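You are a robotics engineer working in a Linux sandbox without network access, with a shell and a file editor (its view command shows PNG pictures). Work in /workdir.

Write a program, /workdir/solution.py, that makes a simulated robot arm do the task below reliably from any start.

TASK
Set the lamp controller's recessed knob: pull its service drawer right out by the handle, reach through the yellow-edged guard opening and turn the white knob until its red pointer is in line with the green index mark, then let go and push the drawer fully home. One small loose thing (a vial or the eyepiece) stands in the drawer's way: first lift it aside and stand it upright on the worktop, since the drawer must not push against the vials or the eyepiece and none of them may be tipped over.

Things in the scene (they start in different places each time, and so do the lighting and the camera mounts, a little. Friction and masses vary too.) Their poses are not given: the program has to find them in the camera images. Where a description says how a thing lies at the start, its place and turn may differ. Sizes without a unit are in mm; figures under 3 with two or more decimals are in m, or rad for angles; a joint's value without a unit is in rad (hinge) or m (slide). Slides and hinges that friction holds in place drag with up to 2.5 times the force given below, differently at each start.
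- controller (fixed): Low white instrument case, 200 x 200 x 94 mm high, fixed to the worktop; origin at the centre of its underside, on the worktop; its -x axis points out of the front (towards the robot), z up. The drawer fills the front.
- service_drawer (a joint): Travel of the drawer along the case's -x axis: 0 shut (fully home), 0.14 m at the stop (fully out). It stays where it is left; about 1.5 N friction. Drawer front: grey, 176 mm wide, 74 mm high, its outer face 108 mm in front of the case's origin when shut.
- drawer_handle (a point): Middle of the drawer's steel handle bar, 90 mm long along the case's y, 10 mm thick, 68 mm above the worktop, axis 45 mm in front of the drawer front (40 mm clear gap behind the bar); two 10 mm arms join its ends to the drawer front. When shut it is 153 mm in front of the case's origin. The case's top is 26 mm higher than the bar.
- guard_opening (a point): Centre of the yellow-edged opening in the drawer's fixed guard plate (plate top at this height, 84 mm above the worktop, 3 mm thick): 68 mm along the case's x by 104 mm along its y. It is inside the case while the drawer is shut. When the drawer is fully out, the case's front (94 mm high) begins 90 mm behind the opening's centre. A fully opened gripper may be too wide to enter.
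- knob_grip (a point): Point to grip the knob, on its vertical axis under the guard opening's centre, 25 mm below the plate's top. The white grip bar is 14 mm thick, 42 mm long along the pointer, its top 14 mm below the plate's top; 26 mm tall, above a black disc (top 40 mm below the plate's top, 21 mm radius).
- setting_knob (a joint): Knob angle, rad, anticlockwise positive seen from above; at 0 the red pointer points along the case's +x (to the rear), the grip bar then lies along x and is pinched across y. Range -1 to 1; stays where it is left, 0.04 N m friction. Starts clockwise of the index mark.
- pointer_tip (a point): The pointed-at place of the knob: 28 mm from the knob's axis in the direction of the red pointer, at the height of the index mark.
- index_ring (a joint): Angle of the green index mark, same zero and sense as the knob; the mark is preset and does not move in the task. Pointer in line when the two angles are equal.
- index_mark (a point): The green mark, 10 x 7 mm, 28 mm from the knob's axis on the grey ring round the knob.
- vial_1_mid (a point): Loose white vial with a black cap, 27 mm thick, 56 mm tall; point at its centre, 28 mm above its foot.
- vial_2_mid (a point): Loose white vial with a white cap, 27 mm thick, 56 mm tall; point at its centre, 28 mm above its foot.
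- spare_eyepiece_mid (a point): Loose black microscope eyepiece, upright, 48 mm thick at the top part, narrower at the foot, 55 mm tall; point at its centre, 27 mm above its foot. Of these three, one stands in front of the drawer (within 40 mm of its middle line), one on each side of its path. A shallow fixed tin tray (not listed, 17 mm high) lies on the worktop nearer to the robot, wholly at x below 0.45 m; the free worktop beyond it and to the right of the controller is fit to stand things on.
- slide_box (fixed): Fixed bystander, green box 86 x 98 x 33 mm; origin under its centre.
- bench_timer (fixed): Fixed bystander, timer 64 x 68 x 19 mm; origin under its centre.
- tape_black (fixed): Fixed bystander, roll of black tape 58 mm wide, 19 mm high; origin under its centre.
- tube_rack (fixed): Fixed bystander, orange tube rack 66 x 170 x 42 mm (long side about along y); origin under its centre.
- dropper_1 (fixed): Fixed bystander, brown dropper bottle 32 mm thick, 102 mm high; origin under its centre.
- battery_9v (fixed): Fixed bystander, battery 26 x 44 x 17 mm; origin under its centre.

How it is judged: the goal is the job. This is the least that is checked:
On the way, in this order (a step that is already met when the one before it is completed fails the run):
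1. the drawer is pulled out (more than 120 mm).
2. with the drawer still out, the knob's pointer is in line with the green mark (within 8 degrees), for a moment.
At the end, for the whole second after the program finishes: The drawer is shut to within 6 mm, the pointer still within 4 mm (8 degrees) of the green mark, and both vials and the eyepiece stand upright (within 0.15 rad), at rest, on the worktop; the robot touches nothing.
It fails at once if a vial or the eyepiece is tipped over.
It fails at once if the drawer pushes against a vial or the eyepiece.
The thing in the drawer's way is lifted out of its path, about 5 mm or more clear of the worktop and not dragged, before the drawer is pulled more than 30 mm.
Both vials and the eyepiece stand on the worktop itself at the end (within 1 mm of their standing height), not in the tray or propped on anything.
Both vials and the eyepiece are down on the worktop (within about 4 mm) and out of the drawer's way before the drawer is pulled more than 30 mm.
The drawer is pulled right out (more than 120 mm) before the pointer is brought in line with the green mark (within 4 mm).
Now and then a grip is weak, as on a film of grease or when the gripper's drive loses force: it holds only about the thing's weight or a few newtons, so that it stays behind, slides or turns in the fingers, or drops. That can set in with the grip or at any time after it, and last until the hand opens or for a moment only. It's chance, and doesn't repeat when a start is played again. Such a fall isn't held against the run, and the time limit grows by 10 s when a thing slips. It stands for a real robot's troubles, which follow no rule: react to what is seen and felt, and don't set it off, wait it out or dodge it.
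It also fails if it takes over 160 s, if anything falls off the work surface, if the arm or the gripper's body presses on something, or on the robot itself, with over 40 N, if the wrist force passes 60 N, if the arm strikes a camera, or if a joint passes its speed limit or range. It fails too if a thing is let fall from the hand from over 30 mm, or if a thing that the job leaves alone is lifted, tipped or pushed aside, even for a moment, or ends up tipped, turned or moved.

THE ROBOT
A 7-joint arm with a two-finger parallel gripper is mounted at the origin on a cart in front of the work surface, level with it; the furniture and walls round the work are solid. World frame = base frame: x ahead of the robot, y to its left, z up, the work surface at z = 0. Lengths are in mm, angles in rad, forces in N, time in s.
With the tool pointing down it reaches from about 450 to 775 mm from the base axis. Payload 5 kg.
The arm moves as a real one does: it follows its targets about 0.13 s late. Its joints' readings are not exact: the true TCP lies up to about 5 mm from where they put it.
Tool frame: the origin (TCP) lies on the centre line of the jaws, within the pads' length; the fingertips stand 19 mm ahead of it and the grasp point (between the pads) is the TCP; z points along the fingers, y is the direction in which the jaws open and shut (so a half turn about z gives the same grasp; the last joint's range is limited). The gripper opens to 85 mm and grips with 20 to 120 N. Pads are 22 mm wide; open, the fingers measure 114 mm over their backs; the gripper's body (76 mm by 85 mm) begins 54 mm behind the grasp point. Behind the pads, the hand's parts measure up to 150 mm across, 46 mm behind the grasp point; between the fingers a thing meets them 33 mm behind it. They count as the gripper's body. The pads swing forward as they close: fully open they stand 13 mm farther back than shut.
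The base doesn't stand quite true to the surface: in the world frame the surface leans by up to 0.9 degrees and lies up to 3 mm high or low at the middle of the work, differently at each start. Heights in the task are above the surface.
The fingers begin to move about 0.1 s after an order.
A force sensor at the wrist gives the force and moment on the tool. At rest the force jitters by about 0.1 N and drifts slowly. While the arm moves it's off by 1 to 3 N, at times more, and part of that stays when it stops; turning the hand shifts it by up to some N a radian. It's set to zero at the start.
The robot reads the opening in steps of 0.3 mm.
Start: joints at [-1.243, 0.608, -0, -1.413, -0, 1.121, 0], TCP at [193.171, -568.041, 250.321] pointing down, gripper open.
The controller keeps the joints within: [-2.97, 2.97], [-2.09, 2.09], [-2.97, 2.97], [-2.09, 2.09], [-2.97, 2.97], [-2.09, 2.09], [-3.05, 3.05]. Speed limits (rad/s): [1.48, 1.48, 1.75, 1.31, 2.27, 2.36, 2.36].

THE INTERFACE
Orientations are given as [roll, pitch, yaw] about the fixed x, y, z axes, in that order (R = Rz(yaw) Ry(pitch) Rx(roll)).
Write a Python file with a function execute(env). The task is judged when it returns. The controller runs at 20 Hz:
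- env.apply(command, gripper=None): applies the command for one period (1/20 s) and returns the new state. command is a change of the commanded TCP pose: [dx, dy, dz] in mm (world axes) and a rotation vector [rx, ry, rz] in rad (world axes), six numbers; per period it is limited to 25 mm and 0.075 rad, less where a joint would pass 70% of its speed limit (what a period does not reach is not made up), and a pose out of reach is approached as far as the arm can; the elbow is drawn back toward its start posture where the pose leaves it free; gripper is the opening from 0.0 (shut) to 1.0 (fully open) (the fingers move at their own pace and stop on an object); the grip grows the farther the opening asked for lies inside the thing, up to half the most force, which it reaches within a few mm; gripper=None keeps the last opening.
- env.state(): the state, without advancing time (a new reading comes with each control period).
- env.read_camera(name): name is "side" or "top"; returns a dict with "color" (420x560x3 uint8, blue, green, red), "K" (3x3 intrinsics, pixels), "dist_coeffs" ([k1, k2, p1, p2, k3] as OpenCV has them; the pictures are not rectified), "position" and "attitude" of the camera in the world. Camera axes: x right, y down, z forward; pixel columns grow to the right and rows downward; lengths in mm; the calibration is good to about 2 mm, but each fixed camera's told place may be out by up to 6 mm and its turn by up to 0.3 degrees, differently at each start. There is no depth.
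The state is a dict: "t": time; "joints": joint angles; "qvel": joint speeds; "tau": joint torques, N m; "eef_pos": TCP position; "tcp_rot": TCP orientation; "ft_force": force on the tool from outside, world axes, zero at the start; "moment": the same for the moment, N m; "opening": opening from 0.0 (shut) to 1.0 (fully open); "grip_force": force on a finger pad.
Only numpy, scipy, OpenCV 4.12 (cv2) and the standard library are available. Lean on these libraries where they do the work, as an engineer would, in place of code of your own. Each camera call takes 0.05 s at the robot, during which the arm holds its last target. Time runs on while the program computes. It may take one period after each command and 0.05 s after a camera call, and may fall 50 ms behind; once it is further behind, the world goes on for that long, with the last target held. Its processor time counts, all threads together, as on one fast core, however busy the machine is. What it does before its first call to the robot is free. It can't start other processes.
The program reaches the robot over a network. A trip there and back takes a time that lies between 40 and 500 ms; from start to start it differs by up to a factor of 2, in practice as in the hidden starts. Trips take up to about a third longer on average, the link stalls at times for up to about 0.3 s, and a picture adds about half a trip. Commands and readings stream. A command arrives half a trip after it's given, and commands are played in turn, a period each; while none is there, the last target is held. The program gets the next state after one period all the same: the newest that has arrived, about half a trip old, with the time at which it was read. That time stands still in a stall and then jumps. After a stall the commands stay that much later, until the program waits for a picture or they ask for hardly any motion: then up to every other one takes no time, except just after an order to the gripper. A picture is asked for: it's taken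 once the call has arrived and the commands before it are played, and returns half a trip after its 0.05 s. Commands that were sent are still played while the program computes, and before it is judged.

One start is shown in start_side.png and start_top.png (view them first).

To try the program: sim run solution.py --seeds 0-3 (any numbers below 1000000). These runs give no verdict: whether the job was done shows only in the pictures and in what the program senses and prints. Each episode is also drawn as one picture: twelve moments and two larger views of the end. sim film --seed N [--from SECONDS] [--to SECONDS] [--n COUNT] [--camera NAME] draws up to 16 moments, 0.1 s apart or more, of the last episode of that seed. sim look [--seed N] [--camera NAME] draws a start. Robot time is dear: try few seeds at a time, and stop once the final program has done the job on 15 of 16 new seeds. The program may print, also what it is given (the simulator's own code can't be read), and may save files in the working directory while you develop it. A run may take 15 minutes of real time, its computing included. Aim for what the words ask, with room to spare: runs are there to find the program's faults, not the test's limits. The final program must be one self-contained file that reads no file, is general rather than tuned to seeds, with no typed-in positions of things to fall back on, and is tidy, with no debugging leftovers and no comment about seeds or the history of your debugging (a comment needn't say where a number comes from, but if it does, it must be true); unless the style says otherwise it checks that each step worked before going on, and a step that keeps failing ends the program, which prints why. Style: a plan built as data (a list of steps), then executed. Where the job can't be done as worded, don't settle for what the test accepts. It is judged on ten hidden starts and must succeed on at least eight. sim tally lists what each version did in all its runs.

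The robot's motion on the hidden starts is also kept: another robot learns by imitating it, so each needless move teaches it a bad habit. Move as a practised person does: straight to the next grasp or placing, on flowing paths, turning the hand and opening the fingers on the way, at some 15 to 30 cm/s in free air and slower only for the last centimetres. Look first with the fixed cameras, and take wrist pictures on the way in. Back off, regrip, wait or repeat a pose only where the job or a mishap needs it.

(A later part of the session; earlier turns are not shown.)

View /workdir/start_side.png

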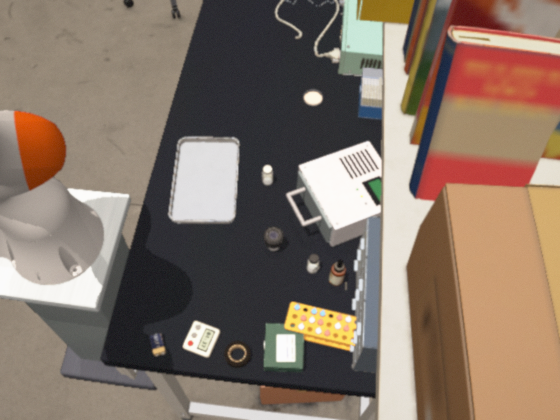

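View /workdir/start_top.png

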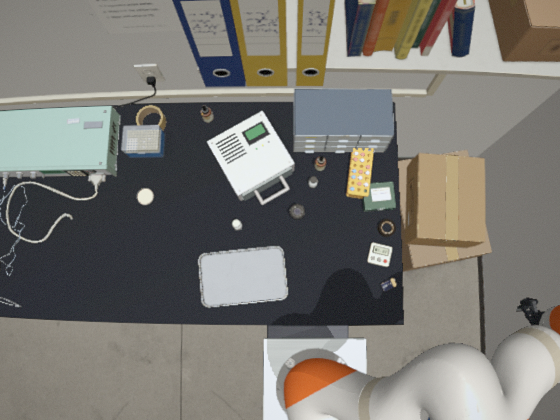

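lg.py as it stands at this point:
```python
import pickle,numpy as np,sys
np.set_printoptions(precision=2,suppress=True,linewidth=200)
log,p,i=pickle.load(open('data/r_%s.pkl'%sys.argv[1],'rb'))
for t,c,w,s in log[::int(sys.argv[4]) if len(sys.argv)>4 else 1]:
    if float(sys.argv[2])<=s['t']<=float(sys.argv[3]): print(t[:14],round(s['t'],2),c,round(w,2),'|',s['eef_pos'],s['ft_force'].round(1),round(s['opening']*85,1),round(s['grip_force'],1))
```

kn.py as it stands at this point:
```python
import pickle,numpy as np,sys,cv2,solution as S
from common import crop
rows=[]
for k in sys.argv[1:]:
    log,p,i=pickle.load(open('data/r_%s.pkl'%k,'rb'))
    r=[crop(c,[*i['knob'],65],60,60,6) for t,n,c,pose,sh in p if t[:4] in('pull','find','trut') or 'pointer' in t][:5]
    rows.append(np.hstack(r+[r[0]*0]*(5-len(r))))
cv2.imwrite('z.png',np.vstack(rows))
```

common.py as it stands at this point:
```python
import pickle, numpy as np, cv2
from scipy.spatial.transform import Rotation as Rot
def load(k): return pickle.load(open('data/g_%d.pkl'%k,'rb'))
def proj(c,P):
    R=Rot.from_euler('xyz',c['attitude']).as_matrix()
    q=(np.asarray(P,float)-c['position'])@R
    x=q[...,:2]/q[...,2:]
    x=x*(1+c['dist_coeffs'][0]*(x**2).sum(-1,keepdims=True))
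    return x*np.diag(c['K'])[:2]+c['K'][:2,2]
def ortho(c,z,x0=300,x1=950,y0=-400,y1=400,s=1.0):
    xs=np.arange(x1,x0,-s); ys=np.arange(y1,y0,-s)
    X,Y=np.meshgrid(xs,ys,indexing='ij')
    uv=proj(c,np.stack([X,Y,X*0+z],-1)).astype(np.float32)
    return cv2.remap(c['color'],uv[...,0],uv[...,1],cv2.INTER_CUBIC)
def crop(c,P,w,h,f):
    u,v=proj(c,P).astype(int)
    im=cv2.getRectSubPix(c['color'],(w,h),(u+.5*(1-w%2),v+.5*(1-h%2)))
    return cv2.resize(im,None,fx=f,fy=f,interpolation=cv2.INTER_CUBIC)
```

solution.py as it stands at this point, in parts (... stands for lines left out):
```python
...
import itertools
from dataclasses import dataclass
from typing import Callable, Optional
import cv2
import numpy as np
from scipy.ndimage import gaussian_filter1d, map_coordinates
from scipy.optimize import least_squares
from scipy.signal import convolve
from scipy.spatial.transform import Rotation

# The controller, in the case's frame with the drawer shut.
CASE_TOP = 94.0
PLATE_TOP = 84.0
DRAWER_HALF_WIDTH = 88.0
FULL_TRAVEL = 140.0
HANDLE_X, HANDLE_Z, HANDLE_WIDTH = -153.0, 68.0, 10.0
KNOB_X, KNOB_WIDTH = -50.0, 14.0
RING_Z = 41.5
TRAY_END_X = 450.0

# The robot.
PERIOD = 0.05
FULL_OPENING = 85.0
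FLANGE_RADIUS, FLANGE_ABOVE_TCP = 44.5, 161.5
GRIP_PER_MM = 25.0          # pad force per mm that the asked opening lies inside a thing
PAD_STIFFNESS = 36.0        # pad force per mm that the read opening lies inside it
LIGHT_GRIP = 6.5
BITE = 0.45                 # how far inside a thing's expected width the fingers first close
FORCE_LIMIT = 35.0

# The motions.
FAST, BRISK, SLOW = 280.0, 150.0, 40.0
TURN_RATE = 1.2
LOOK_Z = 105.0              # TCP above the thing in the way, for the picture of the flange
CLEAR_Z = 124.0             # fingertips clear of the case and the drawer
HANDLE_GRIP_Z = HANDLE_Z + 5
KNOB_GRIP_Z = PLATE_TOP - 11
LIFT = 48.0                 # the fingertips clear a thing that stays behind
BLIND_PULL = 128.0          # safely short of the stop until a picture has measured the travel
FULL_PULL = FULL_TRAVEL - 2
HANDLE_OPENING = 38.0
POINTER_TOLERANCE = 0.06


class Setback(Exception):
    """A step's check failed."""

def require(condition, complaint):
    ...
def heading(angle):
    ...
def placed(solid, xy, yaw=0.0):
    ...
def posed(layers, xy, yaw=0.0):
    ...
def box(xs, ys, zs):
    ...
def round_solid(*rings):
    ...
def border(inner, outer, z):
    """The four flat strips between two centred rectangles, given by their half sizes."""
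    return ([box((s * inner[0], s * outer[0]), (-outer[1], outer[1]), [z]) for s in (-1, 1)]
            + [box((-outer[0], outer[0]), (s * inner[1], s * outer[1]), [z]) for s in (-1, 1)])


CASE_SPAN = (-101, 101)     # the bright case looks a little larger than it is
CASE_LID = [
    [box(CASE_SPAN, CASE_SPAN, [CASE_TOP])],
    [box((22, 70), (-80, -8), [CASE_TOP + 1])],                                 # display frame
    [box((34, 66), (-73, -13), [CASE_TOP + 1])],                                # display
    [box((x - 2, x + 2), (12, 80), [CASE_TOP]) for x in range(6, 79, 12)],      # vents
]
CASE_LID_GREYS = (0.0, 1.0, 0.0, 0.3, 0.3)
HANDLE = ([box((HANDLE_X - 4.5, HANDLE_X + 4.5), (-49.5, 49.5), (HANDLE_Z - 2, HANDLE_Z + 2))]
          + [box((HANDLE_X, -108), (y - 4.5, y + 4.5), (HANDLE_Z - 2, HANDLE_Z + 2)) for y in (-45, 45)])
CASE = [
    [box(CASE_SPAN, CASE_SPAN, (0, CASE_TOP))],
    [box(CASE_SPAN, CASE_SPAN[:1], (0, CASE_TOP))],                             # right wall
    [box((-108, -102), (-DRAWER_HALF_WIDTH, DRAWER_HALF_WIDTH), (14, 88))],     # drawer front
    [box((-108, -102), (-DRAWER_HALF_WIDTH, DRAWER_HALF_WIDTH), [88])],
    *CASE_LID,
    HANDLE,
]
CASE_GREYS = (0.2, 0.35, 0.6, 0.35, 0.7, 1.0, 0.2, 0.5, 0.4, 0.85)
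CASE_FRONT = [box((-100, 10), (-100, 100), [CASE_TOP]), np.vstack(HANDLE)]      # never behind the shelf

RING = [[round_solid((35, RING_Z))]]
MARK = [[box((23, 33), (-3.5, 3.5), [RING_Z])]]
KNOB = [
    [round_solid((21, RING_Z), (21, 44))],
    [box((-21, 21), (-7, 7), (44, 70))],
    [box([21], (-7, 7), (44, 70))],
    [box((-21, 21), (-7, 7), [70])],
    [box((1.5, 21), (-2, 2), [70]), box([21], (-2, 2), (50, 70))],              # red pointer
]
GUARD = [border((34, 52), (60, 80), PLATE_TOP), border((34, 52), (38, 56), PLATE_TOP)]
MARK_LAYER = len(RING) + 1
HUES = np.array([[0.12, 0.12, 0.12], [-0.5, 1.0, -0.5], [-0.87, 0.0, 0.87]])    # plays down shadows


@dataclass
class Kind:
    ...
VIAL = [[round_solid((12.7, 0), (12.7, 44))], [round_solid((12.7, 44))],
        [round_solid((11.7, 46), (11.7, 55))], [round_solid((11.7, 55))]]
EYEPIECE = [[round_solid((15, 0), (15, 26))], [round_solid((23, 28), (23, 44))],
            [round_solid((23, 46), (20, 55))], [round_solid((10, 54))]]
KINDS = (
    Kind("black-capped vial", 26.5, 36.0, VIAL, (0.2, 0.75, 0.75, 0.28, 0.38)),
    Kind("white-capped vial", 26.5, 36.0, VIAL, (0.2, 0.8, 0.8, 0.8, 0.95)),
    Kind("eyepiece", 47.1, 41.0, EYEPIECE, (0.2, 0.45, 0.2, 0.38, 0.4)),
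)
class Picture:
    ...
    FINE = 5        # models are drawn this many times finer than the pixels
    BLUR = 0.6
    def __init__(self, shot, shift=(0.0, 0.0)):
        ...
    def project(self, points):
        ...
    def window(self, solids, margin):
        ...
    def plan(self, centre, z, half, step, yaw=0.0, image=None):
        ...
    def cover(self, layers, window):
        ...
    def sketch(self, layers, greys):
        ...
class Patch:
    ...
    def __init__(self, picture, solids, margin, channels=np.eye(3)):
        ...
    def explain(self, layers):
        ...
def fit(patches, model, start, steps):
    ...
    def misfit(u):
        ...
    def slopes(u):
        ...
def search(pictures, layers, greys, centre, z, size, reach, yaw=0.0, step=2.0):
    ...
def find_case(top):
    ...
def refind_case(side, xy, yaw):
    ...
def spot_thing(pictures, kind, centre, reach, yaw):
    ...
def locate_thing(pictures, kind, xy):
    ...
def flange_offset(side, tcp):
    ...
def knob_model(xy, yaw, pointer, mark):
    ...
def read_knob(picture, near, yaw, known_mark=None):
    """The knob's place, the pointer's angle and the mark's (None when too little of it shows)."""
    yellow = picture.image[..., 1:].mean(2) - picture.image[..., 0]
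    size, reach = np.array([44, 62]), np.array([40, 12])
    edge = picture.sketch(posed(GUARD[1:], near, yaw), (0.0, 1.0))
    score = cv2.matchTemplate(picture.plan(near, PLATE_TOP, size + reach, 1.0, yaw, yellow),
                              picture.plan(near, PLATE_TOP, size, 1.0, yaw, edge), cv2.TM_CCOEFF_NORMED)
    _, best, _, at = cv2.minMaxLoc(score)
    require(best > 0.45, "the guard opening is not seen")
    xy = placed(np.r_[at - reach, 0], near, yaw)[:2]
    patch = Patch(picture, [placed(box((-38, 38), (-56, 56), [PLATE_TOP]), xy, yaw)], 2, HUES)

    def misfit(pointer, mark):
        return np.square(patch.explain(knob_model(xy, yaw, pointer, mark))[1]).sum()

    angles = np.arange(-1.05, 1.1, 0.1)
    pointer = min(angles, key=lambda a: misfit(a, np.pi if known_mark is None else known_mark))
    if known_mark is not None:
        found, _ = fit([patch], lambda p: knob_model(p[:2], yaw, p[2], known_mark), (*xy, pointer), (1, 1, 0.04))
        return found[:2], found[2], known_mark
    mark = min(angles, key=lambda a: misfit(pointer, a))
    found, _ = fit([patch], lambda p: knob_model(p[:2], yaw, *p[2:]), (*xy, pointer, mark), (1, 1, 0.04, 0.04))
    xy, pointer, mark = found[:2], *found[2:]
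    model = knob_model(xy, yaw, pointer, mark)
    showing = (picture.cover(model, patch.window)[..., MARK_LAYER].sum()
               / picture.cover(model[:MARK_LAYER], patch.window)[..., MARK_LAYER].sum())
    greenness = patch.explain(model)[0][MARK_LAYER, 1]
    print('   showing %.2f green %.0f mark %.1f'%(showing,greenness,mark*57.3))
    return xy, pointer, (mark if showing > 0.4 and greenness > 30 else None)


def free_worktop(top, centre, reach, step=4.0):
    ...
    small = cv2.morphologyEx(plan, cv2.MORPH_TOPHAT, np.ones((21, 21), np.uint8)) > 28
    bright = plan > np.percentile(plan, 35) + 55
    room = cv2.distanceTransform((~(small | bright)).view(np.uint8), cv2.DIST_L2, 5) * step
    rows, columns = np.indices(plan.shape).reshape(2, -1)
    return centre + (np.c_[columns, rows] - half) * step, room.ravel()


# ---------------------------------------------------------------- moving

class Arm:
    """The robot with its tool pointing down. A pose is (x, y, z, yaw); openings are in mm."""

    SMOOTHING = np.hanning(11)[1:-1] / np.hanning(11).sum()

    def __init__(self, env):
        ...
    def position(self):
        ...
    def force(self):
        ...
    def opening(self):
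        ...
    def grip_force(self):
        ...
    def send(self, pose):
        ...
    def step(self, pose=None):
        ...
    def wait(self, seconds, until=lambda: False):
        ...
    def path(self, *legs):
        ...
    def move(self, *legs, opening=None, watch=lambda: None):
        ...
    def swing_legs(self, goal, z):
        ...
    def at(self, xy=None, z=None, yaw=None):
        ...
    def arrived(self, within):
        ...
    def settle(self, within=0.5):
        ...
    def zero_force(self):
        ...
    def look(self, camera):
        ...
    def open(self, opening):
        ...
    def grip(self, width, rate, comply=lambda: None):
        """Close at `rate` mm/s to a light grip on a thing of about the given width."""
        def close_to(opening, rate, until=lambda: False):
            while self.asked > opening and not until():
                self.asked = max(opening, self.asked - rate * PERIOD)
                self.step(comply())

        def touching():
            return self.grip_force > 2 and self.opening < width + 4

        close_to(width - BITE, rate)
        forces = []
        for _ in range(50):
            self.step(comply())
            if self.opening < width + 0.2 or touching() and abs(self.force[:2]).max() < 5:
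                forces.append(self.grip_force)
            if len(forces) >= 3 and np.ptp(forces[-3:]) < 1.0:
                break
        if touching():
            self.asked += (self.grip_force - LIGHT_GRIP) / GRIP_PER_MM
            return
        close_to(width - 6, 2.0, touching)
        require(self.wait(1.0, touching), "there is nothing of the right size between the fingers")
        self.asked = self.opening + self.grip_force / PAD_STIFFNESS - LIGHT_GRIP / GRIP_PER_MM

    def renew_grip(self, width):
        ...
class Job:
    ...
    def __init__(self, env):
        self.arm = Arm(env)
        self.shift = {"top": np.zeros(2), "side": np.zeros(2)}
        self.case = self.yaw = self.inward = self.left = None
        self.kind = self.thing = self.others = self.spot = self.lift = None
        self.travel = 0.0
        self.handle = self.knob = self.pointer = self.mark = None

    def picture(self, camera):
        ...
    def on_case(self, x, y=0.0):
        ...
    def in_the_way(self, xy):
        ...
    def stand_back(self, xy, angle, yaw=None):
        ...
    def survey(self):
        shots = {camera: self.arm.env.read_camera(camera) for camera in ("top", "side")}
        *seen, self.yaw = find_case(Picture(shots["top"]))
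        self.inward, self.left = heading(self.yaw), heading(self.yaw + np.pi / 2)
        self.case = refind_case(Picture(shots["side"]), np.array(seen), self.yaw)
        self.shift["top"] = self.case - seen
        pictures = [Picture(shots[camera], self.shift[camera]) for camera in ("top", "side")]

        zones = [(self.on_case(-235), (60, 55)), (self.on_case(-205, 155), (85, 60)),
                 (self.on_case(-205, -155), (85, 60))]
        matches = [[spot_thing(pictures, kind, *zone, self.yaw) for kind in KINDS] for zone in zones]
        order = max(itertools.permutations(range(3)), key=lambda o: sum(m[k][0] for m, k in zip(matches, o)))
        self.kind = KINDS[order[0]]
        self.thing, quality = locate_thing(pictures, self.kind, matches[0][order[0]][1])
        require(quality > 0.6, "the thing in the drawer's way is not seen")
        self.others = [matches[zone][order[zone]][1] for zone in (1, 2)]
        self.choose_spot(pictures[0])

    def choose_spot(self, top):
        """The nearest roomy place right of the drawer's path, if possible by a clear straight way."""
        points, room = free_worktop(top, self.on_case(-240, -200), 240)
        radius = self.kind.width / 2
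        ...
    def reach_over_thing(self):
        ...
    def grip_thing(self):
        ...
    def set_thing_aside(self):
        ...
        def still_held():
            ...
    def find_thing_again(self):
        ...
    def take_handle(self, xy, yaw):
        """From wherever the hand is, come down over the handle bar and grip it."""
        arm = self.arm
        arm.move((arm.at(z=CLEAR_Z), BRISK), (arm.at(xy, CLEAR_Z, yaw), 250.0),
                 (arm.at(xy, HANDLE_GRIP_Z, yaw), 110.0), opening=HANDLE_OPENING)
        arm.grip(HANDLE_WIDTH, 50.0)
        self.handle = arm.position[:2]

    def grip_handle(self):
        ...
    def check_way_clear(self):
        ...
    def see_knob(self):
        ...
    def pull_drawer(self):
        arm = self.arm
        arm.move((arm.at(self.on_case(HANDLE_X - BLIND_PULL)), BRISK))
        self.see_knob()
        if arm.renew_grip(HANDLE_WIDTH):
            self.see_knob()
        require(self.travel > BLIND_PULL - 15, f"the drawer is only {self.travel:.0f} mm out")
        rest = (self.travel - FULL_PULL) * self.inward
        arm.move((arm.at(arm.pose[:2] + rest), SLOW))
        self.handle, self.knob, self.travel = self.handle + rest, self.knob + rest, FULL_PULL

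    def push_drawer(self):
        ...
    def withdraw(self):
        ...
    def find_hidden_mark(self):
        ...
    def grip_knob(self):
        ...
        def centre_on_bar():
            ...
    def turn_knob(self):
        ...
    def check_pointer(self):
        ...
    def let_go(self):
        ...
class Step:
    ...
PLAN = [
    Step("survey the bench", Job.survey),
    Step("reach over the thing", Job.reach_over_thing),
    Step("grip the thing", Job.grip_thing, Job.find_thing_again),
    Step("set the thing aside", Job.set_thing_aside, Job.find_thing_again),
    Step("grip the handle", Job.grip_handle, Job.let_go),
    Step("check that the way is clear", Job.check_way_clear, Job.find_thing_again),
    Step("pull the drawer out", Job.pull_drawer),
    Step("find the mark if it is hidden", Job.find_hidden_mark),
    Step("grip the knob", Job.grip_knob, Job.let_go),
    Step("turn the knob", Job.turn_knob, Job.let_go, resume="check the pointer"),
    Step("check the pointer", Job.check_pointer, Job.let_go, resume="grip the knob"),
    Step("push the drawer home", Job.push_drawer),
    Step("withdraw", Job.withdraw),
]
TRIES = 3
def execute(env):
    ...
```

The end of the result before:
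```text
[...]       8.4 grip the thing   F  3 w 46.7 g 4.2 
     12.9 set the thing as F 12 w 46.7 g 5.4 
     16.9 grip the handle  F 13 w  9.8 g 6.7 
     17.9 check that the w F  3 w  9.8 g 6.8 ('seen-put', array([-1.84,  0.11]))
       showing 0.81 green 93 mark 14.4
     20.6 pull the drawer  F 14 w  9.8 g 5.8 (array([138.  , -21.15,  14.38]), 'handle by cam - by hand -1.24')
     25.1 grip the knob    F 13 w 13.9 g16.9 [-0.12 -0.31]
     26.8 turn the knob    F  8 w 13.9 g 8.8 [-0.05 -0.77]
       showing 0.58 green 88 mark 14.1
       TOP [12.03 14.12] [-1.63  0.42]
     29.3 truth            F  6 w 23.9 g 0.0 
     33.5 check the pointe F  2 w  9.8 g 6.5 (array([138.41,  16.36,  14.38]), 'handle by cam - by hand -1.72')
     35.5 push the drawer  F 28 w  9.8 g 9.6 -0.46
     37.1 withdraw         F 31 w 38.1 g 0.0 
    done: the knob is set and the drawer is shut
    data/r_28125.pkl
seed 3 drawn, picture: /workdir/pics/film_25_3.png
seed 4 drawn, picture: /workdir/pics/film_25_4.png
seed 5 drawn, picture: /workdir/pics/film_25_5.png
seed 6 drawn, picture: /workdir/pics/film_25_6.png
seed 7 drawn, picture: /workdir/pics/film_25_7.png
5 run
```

```bash
cd /workdir; python3 lg.py 26871 18.2 21.3 2; echo; python3 lg.py 26871 34 39.2 3; echo; python3 lg.py 30709 7.7 11.8 3; python3 kn.py 26871 30709 26806
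python3 - <<'E'
import pickle,numpy as np,cv2
from common import crop
log,p,i=pickle.load(open('data/r_26871.pkl','rb'))
print([(t,n) for t,n,*_ in p])
cv2.imwrite('z2.png',np.hstack([crop(p[k][2],[470,150,40],120,120,5) for k in(4,5,7)]))
E
```

View /workdir/z.png

View /workdir/z2.png

```text
pull the drawe 18.24 [450.81 102.52  73.    -0.95] 9.54 | [528.67 158.6   72.87] [  5.3   2.1 -10.9] 9.8 5.7
pull the drawe 18.36 [447.42 100.07  73.    -0.95] 9.54 | [514.94 148.68  72.78] [  4.2   2.4 -12. ] 9.8 5.7
pull the drawe 18.45 [446.88  99.68  73.    -0.95] 9.54 | [503.88 140.68  72.79] [  4.    2.3 -11.9] 9.8 5.6
pull the drawe 18.53 [446.88  99.68  73.    -0.95] 9.54 | [493.78 133.38  72.81] [  4.8   2.1 -12. ] 9.8 5.6
pull the drawe 19.49 [446.88  99.68  73.    -0.95] 9.54 | [447.11  99.62  72.9 ] [  4.8  -1.1 -11.1] 9.8 5.6
pull the drawe 19.6 [446.7   99.55  73.    -0.95] 9.54 | [447.12  99.62  72.9 ] [  4.9  -1.  -11.3] 9.8 5.6
pull the drawe 19.71 [445.71  98.84  73.    -0.95] 9.54 | [447.11  99.61  72.9 ] [  5.   -1.1 -11.3] 9.8 5.6
pull the drawe 19.8 [443.78  97.44  73.    -0.95] 9.54 | [447.12  99.62  72.91] [  4.8  -1.1 -11.3] 9.8 5.6
pull the drawe 19.88 [441.96  96.13  73.    -0.95] 9.54 | [447.12  99.61  72.91] [  5.   -1.1 -11.3] 9.8 5.6
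pull the drawe 20.01 [441.15  95.55  73.    -0.95] 9.54 | [447.11  99.61  72.9 ] [  5.   -1.  -11.1] 9.8 5.6
pull the drawe 20.07 [441.04  95.47  73.    -0.95] 9.54 | [447.12  99.61  72.9 ] [  4.8  -0.9 -11.3] 9.8 5.6
find the mark  20.15 [441.04  95.47  73.    -0.95] 38.0 | [447.1   99.6   72.91] [  4.8  -1.1 -11.3] 9.8 5.6
find the mark  20.31 [441.04  95.47  73.    -0.95] 38.0 | [446.43  99.2   72.9 ] [  4.4  -0.2 -11.7] 9.8 5.5
find the mark  20.41 [441.04  95.47  73.8   -0.95] 38.0 | [444.98  98.17  72.88] [  4.4   0.4 -12.2] 9.8 5.5
find the mark  20.51 [441.04  95.47  78.45  -0.95] 38.0 | [443.5   97.08  72.95] [  9.9   6.7 -13.2] 9.8 6.1
find the mark  20.59 [441.04  95.47  88.8   -0.95] 38.0 | [442.99  96.68  73.06] [ 16.4  12.  -21.2] 9.8 10.0
find the mark  20.65 [441.13  95.25 102.72  -0.94] 38.0 | [442.8   96.51  73.1 ] [ 18.5  13.7 -23.1] 9.8 11.5
find the mark  20.8 [442.04  93.03 114.95  -0.92] 38.0 | [441.63  95.87  73.04] [-0.7 -0.5 -0.9] 15.7 0.0
find the mark  20.91 [444.65  86.54 121.88  -0.86] 38.0 | [441.05  95.45  73.01] [ 0.1 -0.2 -0.7] 31.6 0.0
find the mark  21.01 [448.71  76.01 123.89  -0.75] 38.0 | [441.    95.46  73.4 ] [ 0.2  0.1 -1.2] 37.8 0.0
find the mark  21.09 [453.11  63.79 124.    -0.63] 38.0 | [440.96  95.46  75.35] [-0.5 -0.6 -1.9] 38.1 0.0
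find the mark  21.21 [457.21  51.29 124.    -0.51] 38.0 | [440.93  95.47  83.23] [ 0.4 -0.2 -1.8] 38.1 0.0
find the mark  21.28 [460.95  38.62 124.    -0.39] 38.0 | [441.01  95.43  91.66] [-0.6  0.3 -0.7] 38.1 0.0

check the poin 34.01 [441.27  95.4   73.     2.2 ] 18.0 | [441.28  95.39  82.86] [-0.3 -0.5 -1. ] 38.1 0.0
check the poin 34.16 [441.27  95.4   73.     2.2 ] 10.5 | [441.19  95.4   75.02] [-0.2 -0.7 -1. ] 38.1 0.0
check the poin 34.3 [441.27  95.4   73.     2.2 ] 9.55 | [441.23  95.41  73.24] [ 0.1 -0.5 -0.6] 36.7 0.0
check the poin 34.42 [441.27  95.4   73.     2.2 ] 9.55 | [441.25  95.41  73.04] [ 0.  -0.1 -0.6] 30.7 0.0
check the poin 34.61 [441.27  95.4   73.     2.2 ] 9.55 | [441.26  95.41  73.  ] [-0.  -0.5 -0.4] 21.0 0.0
check the poin 34.72 [441.27  95.4   73.     2.2 ] 9.55 | [441.32  95.49  73.02] [ 5.3  4.4 -0.4] 16.0 3.1
check the poin 34.87 [441.27  95.4   73.     2.2 ] 9.55 | [442.78  96.51  73.27] [ 17.   14.3 -15.3] 10.1 11.2
check the poin 35.06 [441.27  95.4   73.     2.2 ] 9.72 | [442.75  96.49  73.24] [ 16.1  13.2 -13.9] 9.8 10.6
check the poin 36.04 [441.27  95.4   73.     2.2 ] 9.72 | [442.73  96.48  73.24] [ 15.9  13.1 -13.9] 9.8 10.6
push the drawe 36.17 [443.26  96.84  73.     2.2 ] 9.72 | [442.74  96.48  73.24] [ 16.   13.1 -13.9] 9.8 10.6
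push the drawe 36.32 [454.09 104.65  73.     2.2 ] 9.72 | [442.74  96.49  73.24] [ 16.   13.1 -14. ] 9.8 10.6
push the drawe 36.48 [471.68 117.35  73.     2.2 ] 9.72 | [442.73  96.48  73.24] [ 15.8  13.2 -13.9] 9.8 10.6
push the drawe 36.64 [489.93 130.52  73.     2.2 ] 9.72 | [442.73  96.48  73.24] [ 15.8  13.2 -13.8] 9.8 10.6
push the drawe 36.78 [508.17 143.68  73.     2.2 ] 9.72 | [442.85  96.58  73.2 ] [ 11.2   9.7 -10.9] 9.8 7.9
push the drawe 36.95 [526.24 156.72  73.     2.2 ] 9.72 | [446.94  99.48  73.03] [-5.4 -2.5  8.6] 9.8 4.8
push the drawe 37.08 [540.82 167.24  73.     2.2 ] 9.72 | [457.99 107.45  73.02] [-5.2 -2.   8.7] 9.8 4.8
push the drawe 37.23 [548.42 172.73  73.     2.2 ] 9.72 | [475.39 119.99  73.06] [-5.3 -1.2  8.5] 9.8 4.8
push the drawe 37.38 [552.32 175.54  73.     2.2 ] 9.72 | [494.61 133.82  73.08] [-4.7 -1.4  9.6] 9.8 4.8
push the drawe 37.54 [553.61 176.47  73.     2.2 ] 9.72 | [513.88 147.72  73.1 ] [-4.5 -1.7  9.6] 9.8 4.9
push the drawe 37.7 [553.66 176.51  73.     2.2 ] 9.72 | [531.87 160.7   73.17] [-3.4 -2.2  8.9] 9.8 4.9
push the drawe 37.82 [553.66 176.51  73.     2.2 ] 9.72 | [541.55 167.69  73.17] [-2.8 -2.1  9.6] 9.8 4.9
push the drawe 37.98 [553.66 176.51  73.     2.2 ] 9.72 | [548.97 173.08  73.18] [-3.4 -1.7  9. ] 9.8 4.9
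push the drawe 38.15 [553.66 176.51  73.     2.2 ] 9.72 | [552.73 175.81  73.2 ] [-3.2 -2.3  9.7] 9.8 5.0
push the drawe 38.28 [553.66 176.51  73.     2.2 ] 9.72 | [553.34 176.25  73.16] [-5.7 -4.6  9.4] 9.8 5.1
withdraw 38.42 [553.66 176.51  73.     2.2 ] 38.0 | [553.39 176.28  73.12] [-5.9 -4.4  9.6] 9.8 5.1
withdraw 38.58 [553.66 176.51  73.14   2.2 ] 38.0 | [553.38 176.28  73.11] [-6.2 -4.5  9.6] 9.8 5.1
withdraw 38.72 [553.66 176.51  78.45   2.2 ] 38.0 | [553.37 176.28  73.11] [-6.4 -4.5  9.5] 9.8 5.1
withdraw 38.88 [553.66 176.51  95.64   2.2 ] 38.0 | [553.36 176.3   73.11] [-6.2 -4.5  9.5] 9.8 5.1
withdraw 39.04 [553.66 176.51 117.92   2.2 ] 38.0 | [553.42 176.33  73.08] [ 0.7 -1.1 -0.3] 11.2 0.0
withdraw 39.2 [553.66 176.51 136.45   2.2 ] 38.0 | [553.65 176.52  73.02] [-0.1 -1.  -0.1] 34.3 0.0

grip the thing 7.71 [498.44 160.97  36.     0.33] 26.05 | [498.42 160.97  36.  ] [1.5 0.3 0.1] 39.0 0.0
grip the thing 7.88 [498.44 160.97  36.     0.33] 26.05 | [498.44 160.97  36.  ] [ 1.5  0.3 -0.2] 29.6 0.0
grip the thing 8.01 [498.44 160.97  36.     0.33] 26.05 | [498.45 160.97  36.03] [1.1 0.3 1.6] 26.3 12.1
set the thing  8.15 [498.44 160.97  36.54   0.33] 26.27 | [498.45 160.98  36.03] [1.1 0.4 1.5] 26.3 12.1
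set the thing  8.32 [498.44 160.97  42.63   0.33] 26.27 | [498.44 160.98  36.02] [1.1 0.5 1.4] 26.3 12.1
set the thing  8.47 [498.44 160.97  56.     0.33] 26.27 | [498.44 160.98  36.02] [1.1 0.6 1.3] 26.3 12.1
set the thing  8.62 [498.36 160.51  70.73   0.33] 26.27 | [498.42 160.97  36.09] [ 1.6  0.3 -0.6] 26.3 11.4
set the thing  8.72 [497.   152.88  81.17   0.33] 26.27 | [498.37 160.94  37.15] [ 1.3  0.2 -1.1] 26.3 11.4
set the thing  8.91 [493.35 132.42  83.94   0.33] 26.27 | [498.35 160.94  46.41] [ 1.5  0.4 -0.8] 26.3 11.4
set the thing  9.07 [488.88 107.41  84.     0.33] 26.27 | [498.43 160.91  60.84] [ 1.3  0.4 -0.3] 26.3 11.4
set the thing  9.21 [484.4   82.31  84.     0.33] 26.27 | [498.03 158.78  73.58] [1.3 1.5 0.9] 26.3 11.4
set the thing  9.36 [479.93  57.2   84.     0.33] 26.27 | [496.11 147.23  81.68] [1.7 1.2 0.7] 26.3 11.4
set the thing  9.51 [475.51  32.46  83.78   0.33] 26.27 | [492.26 125.49  83.73] [ 1.4  0.  -0.1] 26.3 11.4
set the thing  9.68 [472.3   14.46  79.54   0.33] 26.27 | [487.36  97.96  83.97] [ 1.5 -0.1  0.2] 26.3 11.4
set the thing  9.82 [471.4    9.41  67.56   0.33] 26.27 | [482.89  72.88  83.99] [ 1.1 -0.5 -0.4] 26.3 11.4
set the thing  9.93 [471.38   9.3   53.21   0.33] 26.27 | [479.9   56.14  83.98] [ 1.6 -0.1 -0.3] 26.3 11.4
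set the thing  10.11 [471.38   9.3   43.02   0.33] 26.27 | [474.79  27.41  82.81] [ 0.5 -1.3 -0.5] 26.3 11.4
set the thing  10.27 [471.38   9.3   37.59   0.33] 26.27 | [472.26  13.    75.61] [ 1.  -0.8  0.1] 26.3 11.4
set the thing  10.39 [471.38   9.3   33.56   0.33] 26.27 | [471.57   9.89  65.03] [ 1.1 -0.3 -0.8] 26.3 11.4
set the thing  10.57 [471.38   9.3   31.68   0.33] 26.27 | [471.36   9.35  49.85] [ 1.6  0.1 -1.1] 26.3 11.4
set the thing  10.71 [471.38   9.3   31.5    0.33] 26.27 | [471.33   9.31  41.81] [ 1.2 -0.  -1. ] 26.3 11.4
set the thing  10.86 [471.38   9.3   31.5    0.33] 26.27 | [471.34   9.3   36.57] [ 1.2  0.2 -0.4] 26.3 11.4
set the thing  11.02 [471.38   9.3   31.5    0.33] 48.5 | [471.72   9.43  33.43] [-2.2  2.3 30.1] 26.3 14.6
grip the handl 11.18 [471.38   9.3   31.64   0.33] 48.5 | [471.83   9.46  32.22] [-1.8  2.8 31.1] 26.3 15.1
grip the handl 11.32 [471.38   9.3   36.95   0.33] 48.5 | [471.83   9.47  32.07] [-2.6  2.7 32.5] 26.3 15.2
grip the handl 11.47 [471.38   9.3   54.14   0.33] 48.5 | [471.77   9.43  31.93] [-0.2  0.2 -0.6] 28.7 0.0
grip the handl 11.61 [471.38   9.3   76.5    0.33] 48.5 | [471.37   9.31  31.52] [1.1 0.1 0.2] 47.6 0.0
grip the handl 11.75 [471.42   9.39  98.9    0.33] 48.5 | [471.32   9.3   32.58] [ 1.4  0.2 -0.9] 48.5 0.0
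[('survey the bench', 'top'), ('survey the bench', 'side'), ('reach over the thing', 'side'), ('check that the way is clear', 'side'), ('pull the drawer out', 'side'), ('find the mark if it is hidden', 'top'), ('truth', 'top'), ('check the pointer', 'side')]
```

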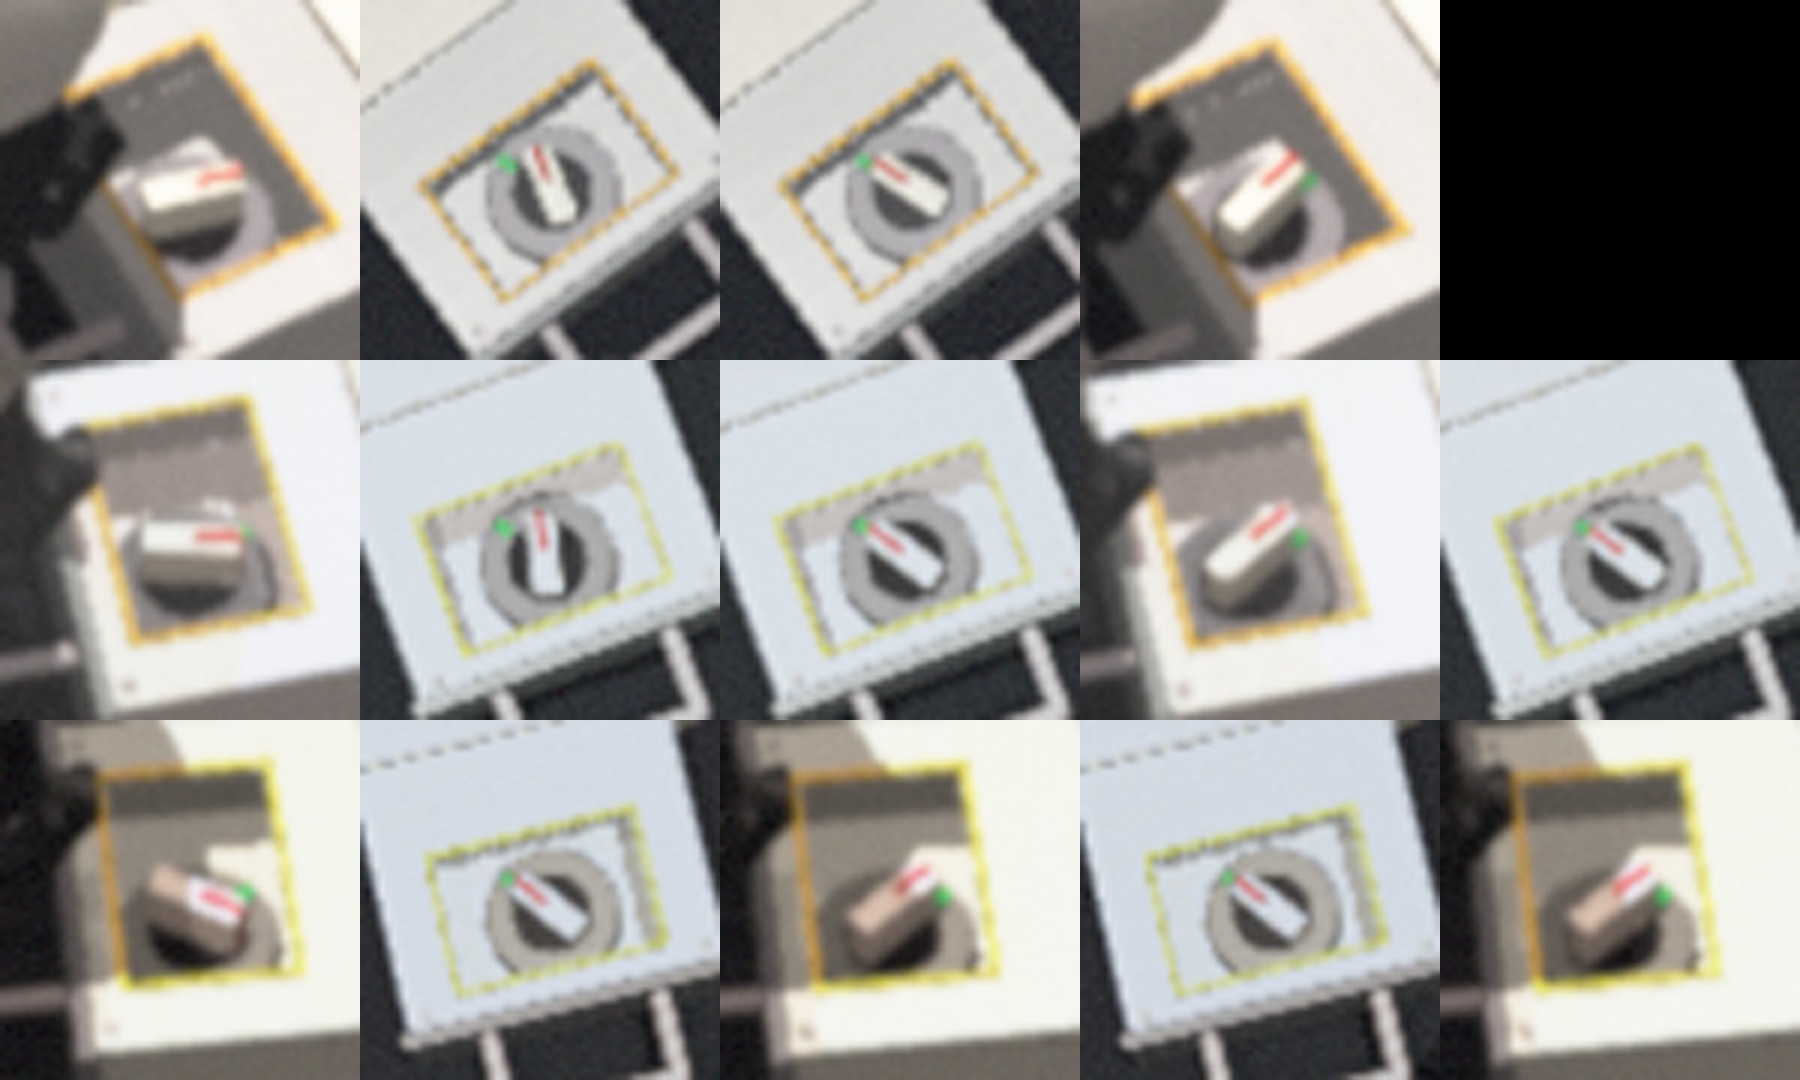

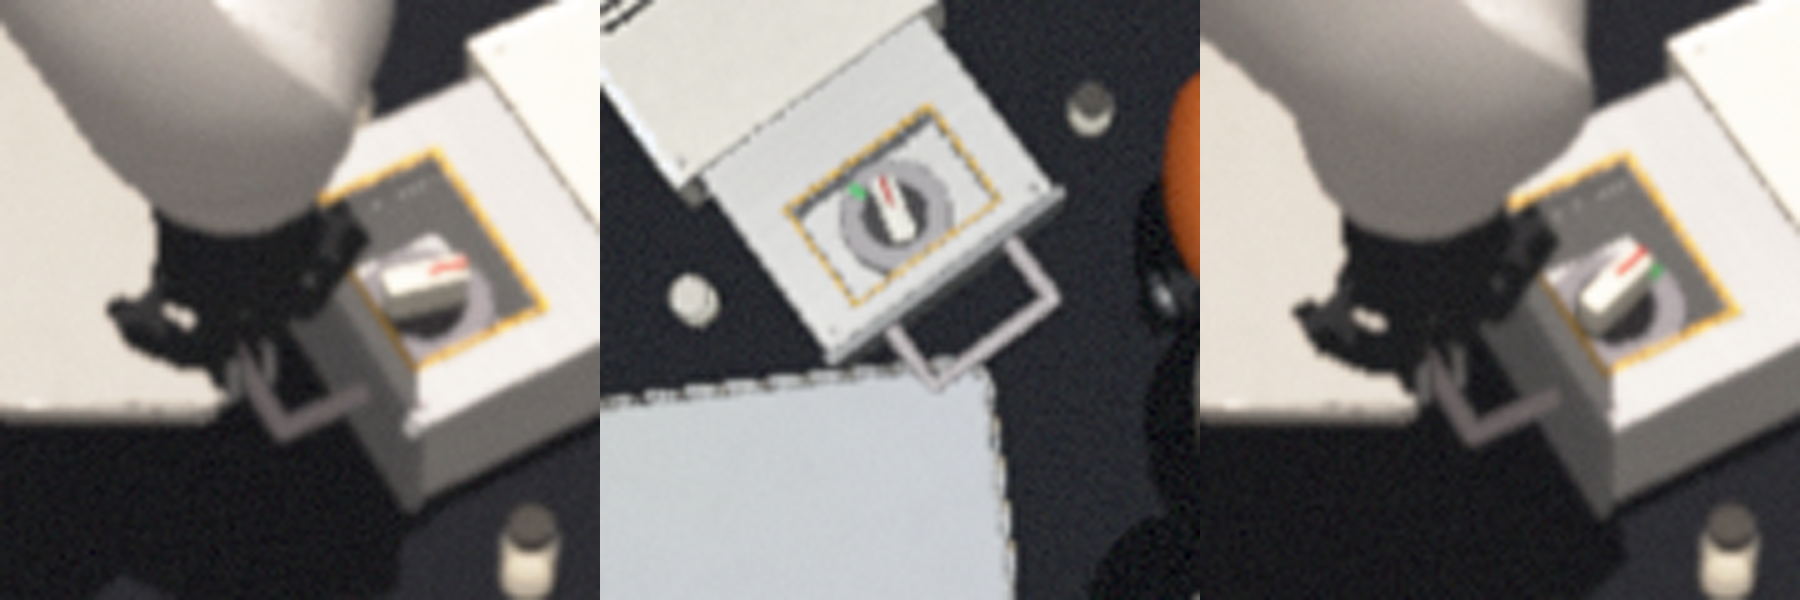

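```bash
cd /workdir; python3 - <<'E'
s=open('solution.py').read()
def R(a,b):
    global s
    assert a in s,a
    s=s.replace(a,b)
def B(a,b,new):
    global s
    i=s.index(a);j=s.index(b,i);s=s[:i]+new+s[j:]
B("KNOB = [","GUARD =",'''KNOB = [
    [round_solid((21, RING_Z), (21, 44))],
    [box((-21, 21), (-7, 7), (44, 70))],
    [box((-21, 21), (-7, 7), [70])],
    [box((1.5, 21), (-2, 2), [70])],                                            # red pointer
]
''')
R("TRAY_END_X = 450.0","TRAY_END_X, TRAY_HEIGHT = 450.0, 17.0")
R('26.5, 36','26.65, 36');R("LIGHT_GRIP = 6.5","LIGHT_GRIP = 7.0");R("FORCE_LIMIT = 35.0","FORCE_LIMIT = 40.0")
R("""            self.asked += (self.grip_force - LIGHT_GRIP) / GRIP_PER_MM
""","""            self.asked += (self.grip_force - LIGHT_GRIP) / GRIP_PER_MM
""")
B("BLIND_PULL =","HANDLE_OPENING","""FULL_PULL, LEAST_PULL = FULL_TRAVEL - 2, 123.0
SEEN_PULL = 10.0            # the last of the pull is made after a picture has measured the travel
""")
R("# ---------------------------------------------------------------- moving",'''def free_travel(top, case, yaw, things):
    """How far the drawer can come out before its front meets the tray, whose rim is in its sweep."""
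    step, half, middle = 0.5, (90, 176), 140.0
    centre = case + (FRONT_X - middle) * heading(yaw)
    plan = top.plan(centre, TRAY_HEIGHT, half, step, yaw)
    solid = (plan > np.percentile(plan, 30) + 55).view(np.uint8)
    for xy in things:
        at = placed(np.r_[xy - centre, 0], (0, 0), -yaw)[:2] / step + half
        cv2.circle(solid, np.rint(at).astype(int).tolist(), int(32 / step), 0, -1)
    columns = np.flatnonzero(solid.sum(0) >= 3)
    return middle - (columns.max() - half[0]) * step if len(columns) else np.inf


# ---------------------------------------------------------------- moving''')
R("DRAWER_HALF_WIDTH = 88.0","FRONT_X, DRAWER_HALF_WIDTH = -108.0, 88.0")
R("box((HANDLE_X, -108)","box((HANDLE_X, FRONT_X)")
R("""    [box((-108, -102), (-DRAWER_HALF_WIDTH, DRAWER_HALF_WIDTH), (14, 88))],     # drawer front
    [box((-108, -102), (-DRAWER_HALF_WIDTH, DRAWER_HALF_WIDTH), [88])],""","""    [box((FRONT_X, -102), (-DRAWER_HALF_WIDTH, DRAWER_HALF_WIDTH), (14, 88))],  # drawer front
    [box((FRONT_X, -102), (-DRAWER_HALF_WIDTH, DRAWER_HALF_WIDTH), [88])],""")
R("""        self.choose_spot(pictures[0])
""","""        self.choose_spot(pictures[0])
        room = free_travel(pictures[0], self.case, self.yaw, [self.thing])
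        self.pull = np.clip(room - 3, LEAST_PULL, FULL_PULL)
        if self.pull < FULL_PULL:
            print(f"the tray is in the drawer's sweep: pulling {self.pull:.0f} of {FULL_TRAVEL:.0f} mm")
""")
R("        self.travel = 0.0\n","        self.pull = self.travel = None\n")
R("HANDLE_X - BLIND_PULL","HANDLE_X - self.pull + SEEN_PULL");R("BLIND_PULL - 15","self.pull - 2.5 * SEEN_PULL")
R("(self.travel - FULL_PULL)","(self.travel - self.pull)");R("self.knob + rest, FULL_PULL","self.knob + rest, self.pull")
R("    print('   showing %.2f green %.0f mark %.1f'%(showing,greenness,mark*57.3))\n","")
open('solution.py','w').write(s)
E
cat > t6.py <<'E'
import solution as S, numpy as np, pickle, glob, sys
from common import load
np.set_printoptions(precision=1,suppress=True,linewidth=200)
class Env:
    def __init__(s,d): s.d=d
    def state(s): return s.d['s']
    def read_camera(s,n): return s.d[n]
for k in range(12):
    d=load(k);j=S.Job(Env(d));j.survey();print(k,S.free_travel(S.Picture(d['top'],j.shift['top']),j.case,j.yaw,[j.thing]),j.pull)
H=S.HUES.copy()
for lum in(.12,.06,.03):
  S.HUES[0]=lum;print('lum',lum)
  for f in sorted(glob.glob('data/r_*.pkl')):
    log,p,i=pickle.load(open(f,'rb'));o=[]
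    for t,n,c,pose,sh in p:
        if t[:4] in('pull','find','trut') or 'pointer' in t:
            r=S.read_knob(S.Picture(c,sh),i['knob'],i['yaw'])
            o.append('%s %5.1f %5.1f'%(t[:2],r[1]*57.3,(r[2] or np.nan)*57.3))
    print(f[7:12],'cmd %.1f'%(i['mark']*57.3),' | '.join(o[:6]))
E
export OMP_NUM_THREADS=1 OPENBLAS_NUM_THREADS=1; python3 t6.py
```

```text
0 169.0 138.0
1 181.5 138.0
2 146.5 138.0
the tray is in the drawer's sweep: pulling 126 of 140 mm
3 129.0 126.0
4 150.5 138.0
5 167.5 138.0
6 160.5 138.0
7 163.5 138.0
8 168.5 138.0
9 177.5 138.0
10 154.0 138.0
11 149.5 138.0
lum 0.12
26806 cmd 38.1 pu -35.6  38.2 | tr  37.0  38.6 | ch  40.3  38.1 | tr  37.1  37.1 | ch  39.0  38.8 | tr  37.1  37.1
26871 cmd 20.4 pu -12.9   nan | fi -14.7  20.7 | tr  19.3  20.7 | ch  20.1   nan
27303 cmd 38.7 pu -25.7   nan | fi -27.4  38.8 | tr  37.6  40.4 | ch  37.3   nan
28125 cmd 14.4 pu -21.8  14.4 | tr  12.2  14.1 | ch  15.2  14.6
29259 cmd 18.9 pu -38.3  18.4 | tr  17.6  17.5 | ch  19.8  17.7
30709 cmd 32.8 pu -13.4   nan | fi -14.3  32.8 | tr  32.7  33.0 | ch  33.7  31.5 | tr  33.3  32.2 | ch  33.6  31.6
31063 cmd 41.4 pu -25.4  41.4 | tr  41.5  42.4 | ch  40.4   nan
lum 0.06
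26806 cmd 38.1 pu -35.0  38.3 | tr  36.6  38.3 | ch  41.0  38.3 | tr  36.9  37.0 | ch  40.3  38.9 | tr  36.8  37.0
26871 cmd 20.4 pu -12.7   nan | fi -14.8  20.6 | tr  19.4  21.1 | ch  19.7   nan
27303 cmd 38.7 pu -23.1   nan | fi -26.5  39.0 | tr  37.7  40.5 | ch  39.8   nan
28125 cmd 14.4 pu -21.3  14.4 | tr  12.1  14.0 | ch  15.7  14.4
29259 cmd 18.9 pu -37.9  18.7 | tr  17.6  17.7 | ch  19.8  17.8
30709 cmd 32.8 pu -13.5   nan | fi -13.9  32.8 | tr  33.3  33.0 | ch  34.4  31.6 | tr  34.0  32.3 | ch  34.2  31.8
31063 cmd 41.4 pu -25.1  41.6 | tr  41.8  42.3 | ch  40.4   nan
lum 0.03
26806 cmd 38.1 pu -34.7  38.2 | tr  36.4  38.7 | ch  41.5  38.2 | tr  36.8  37.0 | ch  40.2  38.6 | tr  36.7  37.0
26871 cmd 20.4 pu -12.6   nan | fi -14.8  20.6 | tr  19.2  21.1 | ch  19.5   nan
27303 cmd 38.7 pu -22.8   nan | fi -25.6  39.2 | tr  37.7  40.4 | ch  40.8   nan
28125 cmd 14.4 pu -21.5  14.5 | tr  11.8  14.0 | ch  15.2  14.2
29259 cmd 18.9 pu -37.7  18.7 | tr  17.3  17.7 | ch  19.7  17.8
30709 cmd 32.8 pu -13.5   nan | fi -13.5  33.3 | tr  33.3  33.0 | ch  34.3  31.6 | tr  33.8  32.3 | ch  34.3  31.9
31063 cmd 41.4 pu -24.6  41.7 | tr  42.2  42.3 | ch  40.2   nan
```

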